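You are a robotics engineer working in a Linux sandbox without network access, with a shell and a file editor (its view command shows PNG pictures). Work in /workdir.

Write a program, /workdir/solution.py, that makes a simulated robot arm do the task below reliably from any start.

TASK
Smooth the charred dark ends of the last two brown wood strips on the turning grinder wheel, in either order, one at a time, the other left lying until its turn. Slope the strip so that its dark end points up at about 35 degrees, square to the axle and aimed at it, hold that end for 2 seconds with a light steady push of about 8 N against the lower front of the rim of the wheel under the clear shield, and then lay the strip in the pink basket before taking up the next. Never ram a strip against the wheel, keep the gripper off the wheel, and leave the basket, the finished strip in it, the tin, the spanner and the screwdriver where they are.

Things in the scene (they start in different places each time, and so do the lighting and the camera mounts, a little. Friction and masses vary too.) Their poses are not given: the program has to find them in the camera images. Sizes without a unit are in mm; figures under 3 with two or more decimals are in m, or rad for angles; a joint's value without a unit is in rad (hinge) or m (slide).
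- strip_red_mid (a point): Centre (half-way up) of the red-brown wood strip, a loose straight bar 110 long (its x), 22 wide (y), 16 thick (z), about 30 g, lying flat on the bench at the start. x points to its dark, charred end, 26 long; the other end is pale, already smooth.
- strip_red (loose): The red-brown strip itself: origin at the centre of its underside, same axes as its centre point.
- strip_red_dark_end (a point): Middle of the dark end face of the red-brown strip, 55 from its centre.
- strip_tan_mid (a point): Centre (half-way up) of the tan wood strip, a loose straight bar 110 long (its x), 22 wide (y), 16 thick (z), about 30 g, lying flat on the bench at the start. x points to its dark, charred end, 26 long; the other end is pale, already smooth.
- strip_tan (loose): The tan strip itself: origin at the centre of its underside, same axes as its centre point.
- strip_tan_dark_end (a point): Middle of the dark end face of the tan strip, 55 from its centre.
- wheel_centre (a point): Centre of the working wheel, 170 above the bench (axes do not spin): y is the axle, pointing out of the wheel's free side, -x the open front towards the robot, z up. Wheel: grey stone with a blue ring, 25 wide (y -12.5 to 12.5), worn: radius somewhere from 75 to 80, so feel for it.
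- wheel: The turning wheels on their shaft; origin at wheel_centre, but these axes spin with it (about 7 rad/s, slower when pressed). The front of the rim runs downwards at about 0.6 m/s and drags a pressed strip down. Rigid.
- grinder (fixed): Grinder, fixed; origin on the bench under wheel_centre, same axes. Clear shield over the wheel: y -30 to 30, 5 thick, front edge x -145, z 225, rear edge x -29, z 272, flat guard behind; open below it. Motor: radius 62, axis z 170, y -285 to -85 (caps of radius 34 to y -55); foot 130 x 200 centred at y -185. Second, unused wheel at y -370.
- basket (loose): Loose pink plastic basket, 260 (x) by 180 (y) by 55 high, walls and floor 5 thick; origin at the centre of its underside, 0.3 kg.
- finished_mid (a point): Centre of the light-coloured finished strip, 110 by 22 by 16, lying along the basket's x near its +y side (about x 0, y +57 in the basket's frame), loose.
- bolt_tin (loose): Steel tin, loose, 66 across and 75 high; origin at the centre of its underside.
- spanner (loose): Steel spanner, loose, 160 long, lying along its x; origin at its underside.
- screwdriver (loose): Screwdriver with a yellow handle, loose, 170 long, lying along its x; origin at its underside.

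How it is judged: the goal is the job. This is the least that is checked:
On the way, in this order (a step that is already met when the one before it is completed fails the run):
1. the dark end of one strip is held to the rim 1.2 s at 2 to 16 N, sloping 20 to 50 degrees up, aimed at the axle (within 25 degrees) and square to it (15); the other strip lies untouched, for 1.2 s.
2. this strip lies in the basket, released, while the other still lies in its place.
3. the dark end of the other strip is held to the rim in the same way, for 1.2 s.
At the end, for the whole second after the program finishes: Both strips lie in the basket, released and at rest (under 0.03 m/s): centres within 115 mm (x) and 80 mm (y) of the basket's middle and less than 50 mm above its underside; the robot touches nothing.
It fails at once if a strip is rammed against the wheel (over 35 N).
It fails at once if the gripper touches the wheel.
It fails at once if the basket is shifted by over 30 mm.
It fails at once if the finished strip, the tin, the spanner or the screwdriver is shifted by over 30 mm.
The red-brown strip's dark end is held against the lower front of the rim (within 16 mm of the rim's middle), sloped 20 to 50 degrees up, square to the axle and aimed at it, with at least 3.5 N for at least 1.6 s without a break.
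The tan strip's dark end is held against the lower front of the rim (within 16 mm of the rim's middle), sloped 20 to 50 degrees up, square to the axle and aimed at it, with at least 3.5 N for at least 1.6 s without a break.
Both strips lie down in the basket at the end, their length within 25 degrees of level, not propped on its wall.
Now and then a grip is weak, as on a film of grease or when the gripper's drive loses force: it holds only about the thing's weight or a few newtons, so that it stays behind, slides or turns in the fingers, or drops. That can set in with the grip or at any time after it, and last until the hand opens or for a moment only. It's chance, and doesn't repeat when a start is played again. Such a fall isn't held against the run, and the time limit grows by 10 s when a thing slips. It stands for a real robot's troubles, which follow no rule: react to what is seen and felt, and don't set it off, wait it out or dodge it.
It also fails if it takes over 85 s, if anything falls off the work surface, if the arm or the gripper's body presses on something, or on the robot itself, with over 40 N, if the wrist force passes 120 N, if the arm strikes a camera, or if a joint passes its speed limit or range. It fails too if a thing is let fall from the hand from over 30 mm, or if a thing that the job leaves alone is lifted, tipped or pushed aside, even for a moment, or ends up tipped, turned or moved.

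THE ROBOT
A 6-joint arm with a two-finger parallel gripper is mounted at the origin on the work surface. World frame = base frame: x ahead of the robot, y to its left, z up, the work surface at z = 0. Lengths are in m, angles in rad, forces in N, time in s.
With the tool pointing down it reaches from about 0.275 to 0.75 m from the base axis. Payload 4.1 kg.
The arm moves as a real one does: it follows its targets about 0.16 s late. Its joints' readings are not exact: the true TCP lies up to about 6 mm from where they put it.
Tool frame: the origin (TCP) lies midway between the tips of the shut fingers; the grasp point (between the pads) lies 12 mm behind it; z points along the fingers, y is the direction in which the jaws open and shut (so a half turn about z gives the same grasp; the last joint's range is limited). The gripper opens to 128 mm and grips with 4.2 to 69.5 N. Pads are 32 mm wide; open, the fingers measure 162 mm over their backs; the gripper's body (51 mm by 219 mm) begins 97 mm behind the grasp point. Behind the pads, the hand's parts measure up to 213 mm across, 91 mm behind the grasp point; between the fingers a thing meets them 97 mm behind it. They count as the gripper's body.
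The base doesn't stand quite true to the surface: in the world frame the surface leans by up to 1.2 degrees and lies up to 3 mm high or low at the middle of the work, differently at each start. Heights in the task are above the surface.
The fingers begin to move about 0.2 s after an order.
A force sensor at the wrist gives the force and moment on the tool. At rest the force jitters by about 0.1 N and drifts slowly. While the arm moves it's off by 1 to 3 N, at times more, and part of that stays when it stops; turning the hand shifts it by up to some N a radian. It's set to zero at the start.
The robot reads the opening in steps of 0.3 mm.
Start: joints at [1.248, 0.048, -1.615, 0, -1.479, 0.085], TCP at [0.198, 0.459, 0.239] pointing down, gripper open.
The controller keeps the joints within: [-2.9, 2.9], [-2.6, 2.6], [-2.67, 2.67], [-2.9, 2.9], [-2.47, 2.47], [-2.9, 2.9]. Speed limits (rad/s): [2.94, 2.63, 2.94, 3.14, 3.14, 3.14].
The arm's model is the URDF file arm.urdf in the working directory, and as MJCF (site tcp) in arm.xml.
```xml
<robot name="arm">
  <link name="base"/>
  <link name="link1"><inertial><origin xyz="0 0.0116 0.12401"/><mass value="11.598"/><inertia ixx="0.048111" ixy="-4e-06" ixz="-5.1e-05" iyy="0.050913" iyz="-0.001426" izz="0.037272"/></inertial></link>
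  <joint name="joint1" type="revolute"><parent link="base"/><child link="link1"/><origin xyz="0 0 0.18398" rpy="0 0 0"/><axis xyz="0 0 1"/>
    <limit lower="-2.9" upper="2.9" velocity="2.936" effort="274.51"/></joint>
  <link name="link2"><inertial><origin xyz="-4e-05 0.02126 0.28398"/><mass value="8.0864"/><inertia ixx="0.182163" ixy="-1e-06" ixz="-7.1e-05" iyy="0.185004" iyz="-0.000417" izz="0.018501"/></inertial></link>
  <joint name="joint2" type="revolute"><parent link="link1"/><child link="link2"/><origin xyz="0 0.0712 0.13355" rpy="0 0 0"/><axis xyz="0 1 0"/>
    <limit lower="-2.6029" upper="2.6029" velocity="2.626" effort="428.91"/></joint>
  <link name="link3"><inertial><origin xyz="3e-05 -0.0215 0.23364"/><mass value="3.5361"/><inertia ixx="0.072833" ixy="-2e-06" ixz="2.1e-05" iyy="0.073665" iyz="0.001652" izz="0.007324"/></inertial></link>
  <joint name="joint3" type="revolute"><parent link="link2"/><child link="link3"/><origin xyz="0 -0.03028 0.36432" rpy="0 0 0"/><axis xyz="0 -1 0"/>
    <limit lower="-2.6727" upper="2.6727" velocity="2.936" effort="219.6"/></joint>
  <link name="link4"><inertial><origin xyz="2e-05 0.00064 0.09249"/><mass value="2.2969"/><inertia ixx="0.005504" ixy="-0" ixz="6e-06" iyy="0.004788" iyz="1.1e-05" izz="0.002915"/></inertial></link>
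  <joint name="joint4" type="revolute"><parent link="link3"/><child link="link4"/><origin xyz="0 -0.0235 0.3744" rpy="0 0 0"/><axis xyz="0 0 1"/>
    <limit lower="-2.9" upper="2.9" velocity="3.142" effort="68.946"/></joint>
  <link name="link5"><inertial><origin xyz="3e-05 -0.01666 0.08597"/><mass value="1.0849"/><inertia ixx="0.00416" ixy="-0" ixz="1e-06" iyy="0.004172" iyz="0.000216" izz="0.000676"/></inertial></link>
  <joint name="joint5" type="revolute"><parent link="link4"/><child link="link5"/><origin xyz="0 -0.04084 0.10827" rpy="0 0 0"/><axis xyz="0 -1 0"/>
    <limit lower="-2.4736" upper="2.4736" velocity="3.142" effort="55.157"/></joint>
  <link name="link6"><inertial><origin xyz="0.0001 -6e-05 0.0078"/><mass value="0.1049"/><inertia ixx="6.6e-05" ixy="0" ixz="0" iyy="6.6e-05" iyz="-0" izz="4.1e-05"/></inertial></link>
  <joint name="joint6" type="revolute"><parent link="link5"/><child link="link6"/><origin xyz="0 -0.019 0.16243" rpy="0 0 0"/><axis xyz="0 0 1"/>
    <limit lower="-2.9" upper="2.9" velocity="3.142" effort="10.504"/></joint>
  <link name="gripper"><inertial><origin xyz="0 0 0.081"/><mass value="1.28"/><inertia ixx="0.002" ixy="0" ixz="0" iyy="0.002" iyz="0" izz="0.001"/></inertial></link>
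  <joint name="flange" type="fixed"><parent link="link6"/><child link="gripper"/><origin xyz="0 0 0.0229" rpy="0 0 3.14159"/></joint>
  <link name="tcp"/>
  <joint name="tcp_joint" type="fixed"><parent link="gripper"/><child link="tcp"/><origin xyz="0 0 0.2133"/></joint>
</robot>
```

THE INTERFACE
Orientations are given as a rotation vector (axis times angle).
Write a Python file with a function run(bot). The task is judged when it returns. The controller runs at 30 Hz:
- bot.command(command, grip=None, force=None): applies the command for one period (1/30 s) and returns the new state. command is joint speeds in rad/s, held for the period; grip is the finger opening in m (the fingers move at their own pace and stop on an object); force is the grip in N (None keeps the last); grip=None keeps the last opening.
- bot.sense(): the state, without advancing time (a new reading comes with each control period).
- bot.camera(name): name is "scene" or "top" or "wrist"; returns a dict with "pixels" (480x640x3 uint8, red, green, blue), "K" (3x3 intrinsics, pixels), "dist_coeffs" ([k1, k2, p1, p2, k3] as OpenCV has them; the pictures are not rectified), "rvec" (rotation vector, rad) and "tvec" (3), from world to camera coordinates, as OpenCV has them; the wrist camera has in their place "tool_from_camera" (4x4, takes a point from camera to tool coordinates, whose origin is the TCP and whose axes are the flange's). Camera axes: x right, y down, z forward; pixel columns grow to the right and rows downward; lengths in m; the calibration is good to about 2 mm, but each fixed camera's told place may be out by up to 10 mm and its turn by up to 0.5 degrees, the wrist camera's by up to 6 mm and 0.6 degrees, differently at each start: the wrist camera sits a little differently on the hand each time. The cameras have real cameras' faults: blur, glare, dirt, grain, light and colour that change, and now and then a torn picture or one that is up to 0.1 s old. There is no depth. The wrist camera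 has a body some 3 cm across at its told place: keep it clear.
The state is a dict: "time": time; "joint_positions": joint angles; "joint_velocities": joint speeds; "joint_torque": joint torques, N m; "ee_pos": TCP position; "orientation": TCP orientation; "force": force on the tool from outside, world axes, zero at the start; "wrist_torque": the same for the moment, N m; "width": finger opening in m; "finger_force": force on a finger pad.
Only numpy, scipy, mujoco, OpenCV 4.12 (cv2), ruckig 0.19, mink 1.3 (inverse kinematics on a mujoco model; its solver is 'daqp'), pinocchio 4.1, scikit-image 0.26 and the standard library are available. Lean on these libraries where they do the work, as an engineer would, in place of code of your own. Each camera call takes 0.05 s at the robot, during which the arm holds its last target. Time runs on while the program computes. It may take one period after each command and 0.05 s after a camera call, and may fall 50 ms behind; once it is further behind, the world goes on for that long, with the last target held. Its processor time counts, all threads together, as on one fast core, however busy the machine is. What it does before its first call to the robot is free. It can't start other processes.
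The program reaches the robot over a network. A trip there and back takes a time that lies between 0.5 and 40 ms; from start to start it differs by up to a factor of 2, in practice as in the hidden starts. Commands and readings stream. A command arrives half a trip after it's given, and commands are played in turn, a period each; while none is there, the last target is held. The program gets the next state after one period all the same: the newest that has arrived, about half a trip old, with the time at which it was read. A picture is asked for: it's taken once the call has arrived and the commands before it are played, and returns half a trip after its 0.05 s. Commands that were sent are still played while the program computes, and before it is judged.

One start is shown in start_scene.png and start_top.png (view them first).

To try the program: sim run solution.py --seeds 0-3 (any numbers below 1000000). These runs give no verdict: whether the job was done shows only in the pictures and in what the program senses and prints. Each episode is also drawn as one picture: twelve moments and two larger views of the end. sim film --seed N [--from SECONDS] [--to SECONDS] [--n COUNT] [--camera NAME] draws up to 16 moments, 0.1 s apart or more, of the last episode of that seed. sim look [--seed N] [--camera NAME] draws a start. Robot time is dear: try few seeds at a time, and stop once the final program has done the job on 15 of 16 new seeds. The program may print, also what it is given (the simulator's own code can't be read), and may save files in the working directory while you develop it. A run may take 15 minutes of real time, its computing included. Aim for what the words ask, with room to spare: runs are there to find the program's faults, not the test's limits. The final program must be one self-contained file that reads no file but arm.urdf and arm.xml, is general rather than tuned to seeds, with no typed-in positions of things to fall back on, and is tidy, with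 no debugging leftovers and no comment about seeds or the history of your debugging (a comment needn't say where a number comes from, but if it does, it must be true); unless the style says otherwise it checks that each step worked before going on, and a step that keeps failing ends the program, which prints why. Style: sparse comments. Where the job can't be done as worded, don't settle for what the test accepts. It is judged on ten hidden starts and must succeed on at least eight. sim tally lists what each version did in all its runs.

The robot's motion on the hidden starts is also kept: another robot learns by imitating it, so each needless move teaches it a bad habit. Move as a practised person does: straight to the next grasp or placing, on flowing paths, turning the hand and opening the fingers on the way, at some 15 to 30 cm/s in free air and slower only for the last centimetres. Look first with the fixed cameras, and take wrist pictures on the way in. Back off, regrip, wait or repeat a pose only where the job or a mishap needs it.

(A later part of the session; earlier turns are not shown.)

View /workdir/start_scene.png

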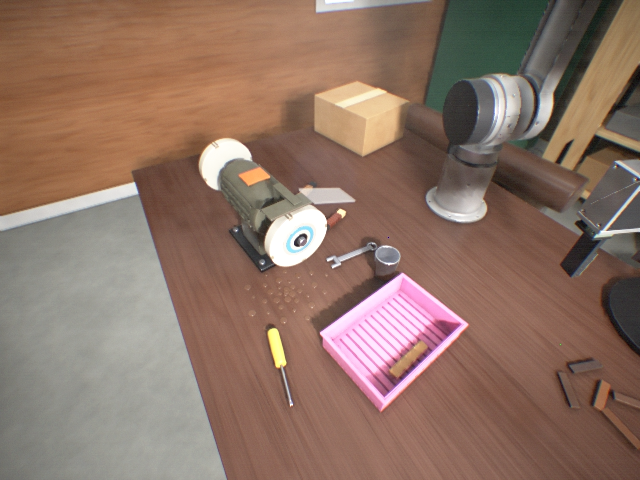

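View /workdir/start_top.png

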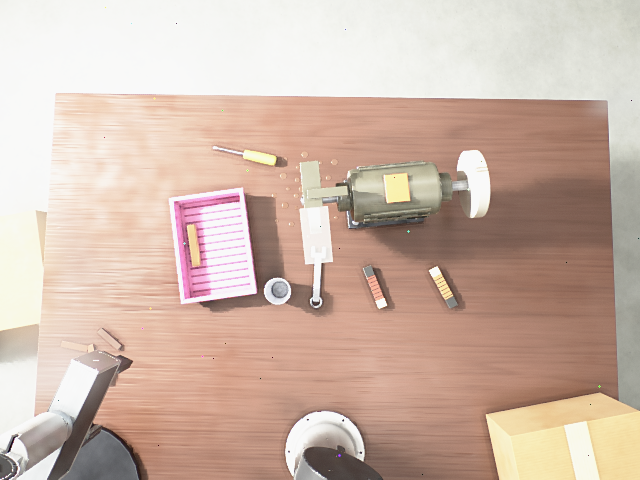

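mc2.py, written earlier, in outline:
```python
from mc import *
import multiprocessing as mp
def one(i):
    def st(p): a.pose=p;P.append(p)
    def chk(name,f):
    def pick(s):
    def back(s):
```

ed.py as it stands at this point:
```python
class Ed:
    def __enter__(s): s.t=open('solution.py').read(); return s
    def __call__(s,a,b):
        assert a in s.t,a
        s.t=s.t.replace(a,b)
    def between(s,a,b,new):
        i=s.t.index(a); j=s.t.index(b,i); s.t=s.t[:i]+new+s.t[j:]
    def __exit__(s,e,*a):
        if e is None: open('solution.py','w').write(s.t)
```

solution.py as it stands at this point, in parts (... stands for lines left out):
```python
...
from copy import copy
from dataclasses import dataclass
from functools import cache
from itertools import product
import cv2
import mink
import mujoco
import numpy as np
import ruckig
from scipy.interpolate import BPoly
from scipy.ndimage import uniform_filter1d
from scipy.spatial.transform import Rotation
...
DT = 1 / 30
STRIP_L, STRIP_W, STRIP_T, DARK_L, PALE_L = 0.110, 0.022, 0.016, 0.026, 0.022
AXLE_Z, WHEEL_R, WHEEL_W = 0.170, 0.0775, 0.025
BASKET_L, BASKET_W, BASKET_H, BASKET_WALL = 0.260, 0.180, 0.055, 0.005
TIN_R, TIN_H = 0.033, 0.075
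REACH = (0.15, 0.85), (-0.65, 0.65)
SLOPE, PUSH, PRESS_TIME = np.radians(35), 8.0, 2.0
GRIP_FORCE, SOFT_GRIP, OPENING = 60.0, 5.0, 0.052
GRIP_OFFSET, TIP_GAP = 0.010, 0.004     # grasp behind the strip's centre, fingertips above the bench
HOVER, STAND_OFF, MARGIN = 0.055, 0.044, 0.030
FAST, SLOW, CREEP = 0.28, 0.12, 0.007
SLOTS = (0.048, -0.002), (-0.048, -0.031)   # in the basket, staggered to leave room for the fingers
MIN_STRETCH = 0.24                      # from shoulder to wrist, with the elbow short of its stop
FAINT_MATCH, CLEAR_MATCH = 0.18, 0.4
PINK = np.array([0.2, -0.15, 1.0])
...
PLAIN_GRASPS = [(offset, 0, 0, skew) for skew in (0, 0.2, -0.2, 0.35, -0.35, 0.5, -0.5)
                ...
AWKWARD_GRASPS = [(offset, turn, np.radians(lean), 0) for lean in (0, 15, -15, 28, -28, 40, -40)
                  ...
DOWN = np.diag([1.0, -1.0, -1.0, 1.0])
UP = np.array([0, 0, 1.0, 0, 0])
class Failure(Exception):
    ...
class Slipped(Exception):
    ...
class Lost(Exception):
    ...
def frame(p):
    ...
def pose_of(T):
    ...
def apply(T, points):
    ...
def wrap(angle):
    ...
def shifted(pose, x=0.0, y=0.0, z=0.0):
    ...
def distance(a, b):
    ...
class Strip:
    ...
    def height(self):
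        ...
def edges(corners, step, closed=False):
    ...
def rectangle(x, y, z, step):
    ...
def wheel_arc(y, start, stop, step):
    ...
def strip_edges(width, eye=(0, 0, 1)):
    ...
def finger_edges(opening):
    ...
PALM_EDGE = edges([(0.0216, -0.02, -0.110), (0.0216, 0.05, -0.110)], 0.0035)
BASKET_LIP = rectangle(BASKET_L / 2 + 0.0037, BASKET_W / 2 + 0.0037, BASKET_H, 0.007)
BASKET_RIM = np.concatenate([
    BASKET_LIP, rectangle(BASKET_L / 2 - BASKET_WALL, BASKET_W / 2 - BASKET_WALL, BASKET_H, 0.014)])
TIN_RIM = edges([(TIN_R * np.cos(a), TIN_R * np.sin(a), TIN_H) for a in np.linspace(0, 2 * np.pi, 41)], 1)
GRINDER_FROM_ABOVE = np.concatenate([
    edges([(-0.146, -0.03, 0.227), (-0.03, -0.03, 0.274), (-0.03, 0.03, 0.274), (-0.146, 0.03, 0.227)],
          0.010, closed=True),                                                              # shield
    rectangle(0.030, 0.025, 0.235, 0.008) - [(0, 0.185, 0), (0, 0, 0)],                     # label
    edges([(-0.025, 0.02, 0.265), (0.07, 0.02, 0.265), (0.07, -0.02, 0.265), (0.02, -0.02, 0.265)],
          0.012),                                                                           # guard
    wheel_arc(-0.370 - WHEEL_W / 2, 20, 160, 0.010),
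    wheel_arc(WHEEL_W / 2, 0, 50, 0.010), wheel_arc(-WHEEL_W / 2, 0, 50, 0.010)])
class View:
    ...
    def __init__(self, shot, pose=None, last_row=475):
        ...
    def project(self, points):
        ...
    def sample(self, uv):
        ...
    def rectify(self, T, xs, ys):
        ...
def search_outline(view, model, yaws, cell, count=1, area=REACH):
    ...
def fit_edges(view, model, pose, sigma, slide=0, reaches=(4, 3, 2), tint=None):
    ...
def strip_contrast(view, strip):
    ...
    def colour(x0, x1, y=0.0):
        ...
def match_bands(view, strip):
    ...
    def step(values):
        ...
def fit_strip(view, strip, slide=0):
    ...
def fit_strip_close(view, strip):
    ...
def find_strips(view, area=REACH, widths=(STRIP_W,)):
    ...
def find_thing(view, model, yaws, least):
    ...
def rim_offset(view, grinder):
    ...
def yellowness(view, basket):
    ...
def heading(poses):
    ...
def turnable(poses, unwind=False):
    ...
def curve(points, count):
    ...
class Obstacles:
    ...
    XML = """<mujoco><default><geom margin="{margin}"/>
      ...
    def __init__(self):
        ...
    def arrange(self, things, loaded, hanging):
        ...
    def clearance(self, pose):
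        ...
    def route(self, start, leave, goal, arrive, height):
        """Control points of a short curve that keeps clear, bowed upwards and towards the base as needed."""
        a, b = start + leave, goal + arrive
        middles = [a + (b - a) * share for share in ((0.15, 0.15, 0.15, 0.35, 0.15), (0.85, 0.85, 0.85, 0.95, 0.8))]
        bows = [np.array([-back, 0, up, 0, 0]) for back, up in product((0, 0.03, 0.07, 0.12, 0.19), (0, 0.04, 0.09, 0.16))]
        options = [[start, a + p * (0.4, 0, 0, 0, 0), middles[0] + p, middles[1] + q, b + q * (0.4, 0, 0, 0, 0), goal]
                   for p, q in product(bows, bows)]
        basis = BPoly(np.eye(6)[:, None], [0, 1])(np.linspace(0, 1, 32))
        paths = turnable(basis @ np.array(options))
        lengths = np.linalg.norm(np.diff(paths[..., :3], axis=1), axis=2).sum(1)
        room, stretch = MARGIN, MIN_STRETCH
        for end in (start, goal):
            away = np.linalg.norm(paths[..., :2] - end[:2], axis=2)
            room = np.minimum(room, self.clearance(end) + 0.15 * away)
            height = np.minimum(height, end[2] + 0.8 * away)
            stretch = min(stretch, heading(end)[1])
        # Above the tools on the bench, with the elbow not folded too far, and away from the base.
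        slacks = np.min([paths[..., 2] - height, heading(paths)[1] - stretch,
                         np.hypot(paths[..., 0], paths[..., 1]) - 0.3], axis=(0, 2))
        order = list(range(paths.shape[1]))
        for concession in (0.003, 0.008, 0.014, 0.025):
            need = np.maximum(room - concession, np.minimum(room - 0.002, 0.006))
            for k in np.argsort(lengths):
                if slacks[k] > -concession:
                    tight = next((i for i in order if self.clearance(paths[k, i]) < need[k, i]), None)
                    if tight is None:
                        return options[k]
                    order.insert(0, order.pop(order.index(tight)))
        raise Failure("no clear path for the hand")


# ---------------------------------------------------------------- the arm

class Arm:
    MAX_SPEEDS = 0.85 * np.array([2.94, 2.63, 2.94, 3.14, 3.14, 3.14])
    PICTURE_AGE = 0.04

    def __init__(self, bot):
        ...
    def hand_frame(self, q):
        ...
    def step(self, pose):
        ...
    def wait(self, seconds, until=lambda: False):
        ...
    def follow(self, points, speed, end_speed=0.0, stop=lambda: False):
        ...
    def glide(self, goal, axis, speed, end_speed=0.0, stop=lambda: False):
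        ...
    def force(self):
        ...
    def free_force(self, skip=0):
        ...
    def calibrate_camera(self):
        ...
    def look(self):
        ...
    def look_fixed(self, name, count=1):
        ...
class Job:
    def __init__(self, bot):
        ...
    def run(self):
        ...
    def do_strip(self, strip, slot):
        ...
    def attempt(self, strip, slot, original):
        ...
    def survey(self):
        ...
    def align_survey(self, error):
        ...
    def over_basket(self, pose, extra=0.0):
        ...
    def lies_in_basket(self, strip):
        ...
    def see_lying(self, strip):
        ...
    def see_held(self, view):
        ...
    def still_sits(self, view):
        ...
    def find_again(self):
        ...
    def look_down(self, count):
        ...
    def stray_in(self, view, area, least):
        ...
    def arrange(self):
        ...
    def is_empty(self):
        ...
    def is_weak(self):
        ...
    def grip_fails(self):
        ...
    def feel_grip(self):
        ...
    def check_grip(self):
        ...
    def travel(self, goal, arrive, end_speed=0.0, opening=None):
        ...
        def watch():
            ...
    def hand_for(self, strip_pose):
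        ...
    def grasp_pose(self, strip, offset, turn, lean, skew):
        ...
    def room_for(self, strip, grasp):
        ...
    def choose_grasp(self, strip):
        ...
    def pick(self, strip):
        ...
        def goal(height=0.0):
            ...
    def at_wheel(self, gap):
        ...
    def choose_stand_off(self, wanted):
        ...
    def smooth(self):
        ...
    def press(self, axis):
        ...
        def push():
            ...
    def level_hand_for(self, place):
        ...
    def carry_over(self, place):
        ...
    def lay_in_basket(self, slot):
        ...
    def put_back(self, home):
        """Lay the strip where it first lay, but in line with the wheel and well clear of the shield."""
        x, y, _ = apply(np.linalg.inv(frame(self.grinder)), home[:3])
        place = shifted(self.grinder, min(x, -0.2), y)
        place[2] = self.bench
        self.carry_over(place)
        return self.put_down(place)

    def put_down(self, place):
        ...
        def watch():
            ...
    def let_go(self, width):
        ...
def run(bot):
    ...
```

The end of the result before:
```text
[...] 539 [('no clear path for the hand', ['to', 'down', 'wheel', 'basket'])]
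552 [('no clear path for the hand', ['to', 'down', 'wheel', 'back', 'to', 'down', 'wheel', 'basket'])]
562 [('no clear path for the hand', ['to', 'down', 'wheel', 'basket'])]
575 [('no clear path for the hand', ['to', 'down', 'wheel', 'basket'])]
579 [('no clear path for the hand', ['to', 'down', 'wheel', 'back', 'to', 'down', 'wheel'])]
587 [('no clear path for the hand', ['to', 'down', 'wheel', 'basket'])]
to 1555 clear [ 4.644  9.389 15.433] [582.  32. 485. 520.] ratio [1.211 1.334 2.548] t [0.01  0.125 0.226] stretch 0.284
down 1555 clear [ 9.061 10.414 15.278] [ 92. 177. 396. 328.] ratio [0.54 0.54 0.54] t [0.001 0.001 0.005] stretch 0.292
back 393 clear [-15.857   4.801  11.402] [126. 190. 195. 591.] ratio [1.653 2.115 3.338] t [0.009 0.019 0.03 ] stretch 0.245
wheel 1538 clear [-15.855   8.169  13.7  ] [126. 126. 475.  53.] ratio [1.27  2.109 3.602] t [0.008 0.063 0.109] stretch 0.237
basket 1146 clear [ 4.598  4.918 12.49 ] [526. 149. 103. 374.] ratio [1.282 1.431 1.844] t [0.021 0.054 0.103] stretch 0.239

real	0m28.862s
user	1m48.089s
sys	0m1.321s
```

```bash
cd /workdir && cat > mc3.py <<'E'
from mc2 import *
orig=Obstacles.route
def route(s,start,leave,goal,arrive,h):
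    try:return orig(s,start,leave,goal,arrive,h)
    except Failure:
        def who(p):
            c=s.clearance(p)
            if not s.data.ncon: return 30
            k=s.data.contact.dist.argmin();return (round(c*1e3),*map(int,s.data.contact.geom[k]))
        print('   start',start,who(start),'goal',goal,who(goal),'above',[who(shifted(goal,z=z)) for z in(.02,.04,.06)],'st %.3f %.3f'%(heading(start)[1],heading(goal)[1]));raise
Obstacles.route=route
for i in map(int,sys.argv[1:]):
    j=scene(i);G=np.linalg.inv(frame(j.grinder));print(i,j.grinder[[0,1,3]],'tin',apply(G,j.tin[:3])[:2],'red',pose_of(G@frame(j.waiting[0].pose))[[0,1,3]]);one(i)
E
python mc3.py 1 63 105 455 498 512 53 253 457 475 126 73 122 182 188 295 302 350 355 190 364 434
```

```text
1 [0.631 0.076 0.042] tin [-0.206  0.041] red [-0.201 -0.231 -2.727]
   start [ 0.449 -0.159  0.004 -2.685  0.   ] (30, 15, 12) goal [0.5   0.07  0.074 0.042 0.611] (12, 15, 2) above [(6, 15, 11), (6, 15, 11), (19, 15, 11)] st 0.482 0.287
63 [0.634 0.079 0.061] tin [-0.227  0.038] red [-0.215 -0.172 -0.07 ]
   start [ 0.42  -0.106  0.004 -0.01   0.   ] (30, 0, 17) goal [0.49  0.071 0.064 0.061 0.611] (16, 15, 11) above [(8, 15, 11), (1, 15, 11), (10, 15, 11)] st 0.439 0.274
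105 [0.638 0.079 0.025] tin [-0.232  0.037] red [-0.2   -0.222 -3.066]
   start [ 0.454 -0.147  0.004 -3.041  0.   ] 30 goal [0.488 0.075 0.06  0.025 0.611] (15, 11, 14) above [(7, 15, 11), (0, 15, 11), (5, 15, 11)] st 0.483 0.274
455 [0.625 0.08  0.005] tin [-0.199  0.045] red [-0.197 -0.221  3.072]
   start [ 0.438 -0.143  0.004 -3.073  0.   ] 30 goal [0.494 0.079 0.074 0.005 0.611] (11, 15, 11) above [(5, 15, 11), (7, 15, 11), (20, 15, 11)] st 0.467 0.285
498 [ 0.647  0.073 -0.01 ] tin [-0.239  0.024] red [-0.201 -0.216  2.75 ]
   start [ 0.452 -0.145  0.004  2.63   0.   ] (30, 6, 17) goal [ 0.499  0.075  0.062 -0.01   0.611] (17, 15, 11) above [(7, 15, 11), (-3, 15, 11), (6, 15, 11)] st 0.481 0.287
512 [0.611 0.076 0.003] tin [-0.216  0.028] red [-0.203 -0.208 -2.728]
   start [ 0.417 -0.129  0.004 -2.725  0.   ] 30 goal [0.48  0.075 0.074 0.003 0.611] (12, 15, 2) above [(3, 15, 11), (3, 15, 11), (18, 15, 11)] st 0.443 0.271
53 [0.601 0.055 0.109] tin [-0.172  0.064] red [-0.147 -0.159  2.658]
   start [0.471 0.04  0.074 0.109 0.611] (7, 11, 14) goal [0.562 0.33  0.094 0.329 0.   ] (30, 15, 9) above [(30, 15, 9), 30, 30] st 0.254 0.673
253 [0.615 0.047 0.02 ] tin [-0.201  0.052] red [-0.205 -0.166  0.599]
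   start [0.485 0.045 0.074 0.02  0.611] (12, 15, 2) goal [0.566 0.313 0.094 0.093 0.   ] (30, 15, 9) above [(30, 15, 9), 30, 30] st 0.269 0.668
457 [0.623 0.066 0.017] tin [-0.212  0.042] red [-0.155 -0.217 -2.999]
   start [0.492 0.063 0.074 0.017 0.611] (12, 15, 2) goal [0.569 0.32  0.094 0.198 0.   ] (30, 15, 9) above [(30, 15, 9), 30, 30] st 0.279 0.675
475 [0.604 0.05  0.026] tin [-0.18   0.061] red [-0.199 -0.152  0.437]
   start [0.473 0.047 0.074 0.026 0.611] (9, 11, 14) goal [0.54  0.303 0.094 0.25  0.   ] (30, 15, 9) above [(30, 15, 9), 30, 30] st 0.258 0.642
126 [0.6   0.075 0.014] tin [-0.176  0.028] red [-0.165 -0.23   0.49 ]
   start [0.47  0.073 0.074 0.014 0.611] (-15, 15, 11) goal [0.526 0.336 0.094 0.483 0.   ] (30, 15, 9) above [(30, 15, 9), 30, 30] st 0.261 0.647
73 [0.63  0.017 0.087] tin [-0.197  0.104] red [-0.18  -0.124 -0.844]
   start [0.525 0.32  0.009 0.006 0.   ] (30, 8, 13) goal [ 0.453 -0.115  0.059 -1.107  0.   ] (12, 4, 17) above [(13, 4, 17), (19, 4, 17), (22, 0, 17)] st 0.620 0.486
122 [0.65  0.006 0.126] tin [-0.239  0.153] red [-0.197 -0.091  2.173]
   start [ 0.553  0.313  0.009 -0.053  0.   ] (30, 8, 13) goal [ 0.478 -0.124  0.059  2.099  0.   ] (10, 0, 17) above [(10, 0, 17), (10, 0, 17), (10, 0, 17)] st 0.641 0.511
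182 [0.61  0.019 0.161] tin [-0.193  0.141] red [-0.18  -0.098 -0.914]
   start [0.54  0.307 0.009 0.056 0.   ] (30, 8, 13) goal [ 0.434 -0.094  0.059 -1.253  0.   ] (10, 0, 17) above [(10, 0, 17), (10, 0, 17), (10, 0, 17)] st 0.626 0.464
188 [0.606 0.055 0.291] tin [-0.168  0.123] red [-0.205 -0.131  2.592]
   start [0.549 0.314 0.009 0.082 0.   ] (30, 8, 13) goal [ 0.465 -0.134  0.059  2.657  0.   ] (14, 0, 17) above [(14, 0, 17), (14, 0, 17), (14, 0, 17)] st 0.637 0.502
295 [ 0.608 -0.004  0.336] tin [-0.141  0.163] red [-0.223 -0.055  1.916]
   start [0.54  0.311 0.009 0.387 0.   ] (30, 8, 13) goal [ 0.434 -0.151  0.059  2.052  0.   ] (10, 0, 17) above [(10, 0, 17), (10, 0, 17), (10, 0, 17)] st 0.629 0.478
302 [0.646 0.054 0.349] tin [-0.207  0.128] red [-0.227 -0.087 -1.048]
   start [0.536 0.325 0.009 0.339 0.   ] (30, 8, 13) goal [ 0.46  -0.104  0.059 -1.049  0.   ] (11, 0, 17) above [(11, 0, 17), (11, 0, 17), (11, 0, 17)] st 0.632 0.490
350 [0.654 0.03  0.182] tin [-0.221  0.137] red [-0.223 -0.102 -1.048]
   start [ 0.566  0.291  0.009 -0.097  0.   ] (30, 8, 13) goal [ 0.452 -0.109  0.059 -1.066  0.   ] (11, 0, 17) above [(11, 0, 17), (11, 0, 17), (11, 0, 17)] st 0.641 0.484
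355 [0.613 0.052 0.252] tin [-0.19   0.103] red [-0.188 -0.128 -0.633]
   start [ 0.526  0.28   0.009 -0.061  0.   ] (30, 8, 13) goal [ 0.453 -0.116  0.059 -0.731  0.   ] (10, 0, 17) above [(10, 0, 17), (10, 0, 17), (10, 0, 17)] st 0.601 0.486
190 [ 0.632 -0.003  0.347] tin [-0.167  0.189] red [-0.203 -0.036  2.292]
   start [ 0.454 -0.105  0.005  0.347  0.1  ] (6, 19, 0) goal [ 0.454 -0.105  0.059 -2.795  0.   ] (30, 0, 17) above [(30, 0, 17), (30, 0, 17), (30, 0, 17)] st 0.439 0.484
364 [ 0.603  0.052 -0.007] tin [-0.211  0.048] red [-0.162 -0.179 -0.887]
   start [ 0.423 -0.104  0.004 -0.894  0.   ] (13, 6, 17) goal [ 0.458  0.053  0.063 -0.007  0.611] (8, 11, 14) above [(7, 15, 11), (4, 15, 11), (13, 15, 11)] st 0.442 0.243
434 [0.614 0.05  0.028] tin [-0.208  0.051] red [-0.167 -0.198 -0.813]
   start [0.476 0.046 0.068 0.028 0.611] (15, 11, 14) goal [0.436 0.246 0.094 0.164 0.   ] (30, 15, 10) above [(30, 15, 10), 30, 30] st 0.259 0.529
```

```bash
cd /workdir && python - <<'E'
from ed import Ed
with Ed() as r:
    r.between("        options = [[start, a + p","# ---------------------------------------------------------------- the arm",'''        bowed = np.array([[start, a + p * (0.4, 0, 0, 0, 0), middles[0] + p, middles[1] + q, b + q * (0.4, 0, 0, 0, 0), goal]
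                          for p, q in product(bows, bows)])
        points = self.shortest_clear(bowed, height, (0.003, 0.008, 0.014))
        if points is None:
            # A tight spot may have to be entered or left from a side.
            tight = [1 - self.clearance(end) / MARGIN for end in (start, goal)]
            spread = np.outer((0, tight[0], 1, 1, tight[1], 0), (0.06, 0.06, 0.03, 0.2, 0.1))
            random = np.random.default_rng(0)
            scattered = random.choice(bowed, 3000) + spread * random.standard_normal((3000, *spread.shape))
            points = self.shortest_clear(np.concatenate([bowed, scattered]), height, (0.008, 0.014, 0.025))
        if points is None:
            raise Failure("no clear path for the hand")
        return points

    def shortest_clear(self, options, height, concessions):
        """Of curves with the same ends, the shortest that keeps the margins, less the least concession; or None."""
        basis = BPoly(np.eye(6)[:, None], [0, 1])(np.linspace(0, 1, 32))
        paths = turnable(basis @ options)
        lengths = np.linalg.norm(np.diff(paths, axis=1) * (1, 1, 1, 0.03, 0.03), axis=2).sum(1)
        room, stretch = MARGIN, MIN_STRETCH
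        for end in options[0, [0, -1]]:
            away = np.linalg.norm(paths[..., :2] - end[:2], axis=2)
            room = np.minimum(room, self.clearance(end) + 0.15 * away)
            height = np.minimum(height, end[2] + 0.8 * away)
            stretch = min(stretch, heading(end)[1])
        # Above the tools on the bench, with the elbow not folded too far, and away from the base.
        slacks = np.min([paths[..., 2] - height, heading(paths)[1] - stretch,
                         np.hypot(paths[..., 0], paths[..., 1]) - 0.3], axis=(0, 2))
        order = list(range(paths.shape[1]))
        for concession in concessions:
            need = np.maximum(room - concession, np.minimum(room - 0.002, 0.006))
            for k in np.argsort(lengths):
                if slacks[k] > -concession:
                    tight = next((i for i in order if self.clearance(paths[k, i]) < need[k, i]), None)
                    if tight is None:
                        return options[k]
                    order.insert(0, order.pop(order.index(tight)))
        return None


''')
    r.between("        x, y, _ = apply(np.linalg.inv(frame(self.grinder)), home[:3])","        self.carry_over(place)\n        return self.put_down(place)",'''        x, y, _ = apply(np.linalg.inv(frame(self.grinder)), home[:3])
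        self.arrange()
        for back in np.arange(0, 0.09, 0.02):
            place = shifted(self.grinder, x - back, y, self.bench - self.grinder[2])
            if min(self.obstacles.clearance(self.level_hand_for(place) + z * UP) for z in (0, 0.04, 0.085)) > 0.02:
                break
''')
E
time python mc2.py 900
```

```text
to 2422 clear [ 4.     9.371 14.159] [750. 582. 792. 355.] ratio [1.218 1.352 2.652] t [0.009 0.508 1.197] stretch 0.281
down 2422 clear [ 9.061 10.038 14.172] [ 92. 836. 659. 737.] ratio [0.54 0.54 0.54] t [0.001 0.001 0.004] stretch 0.282
back 622 clear [-15.854   4.6     4.925] [126. 126. 624. 633.] ratio [1.668 2.171 3.626] t [0.01  0.018 0.028] stretch 0.238
wheel 2400 clear [-15.853   7.206  12.227] [126. 126. 126. 126.] ratio [1.272 2.165 3.602] t [0.008 0.125 0.391] stretch 0.234
basket 1800 clear [-16.22    4.842  10.439] [126. 126. 880. 526.] ratio [1.28  1.435 1.844] t [0.02  0.212 0.325] stretch 0.236

real	0m50.914s
user	3m10.938s
sys	0m2.161s
```

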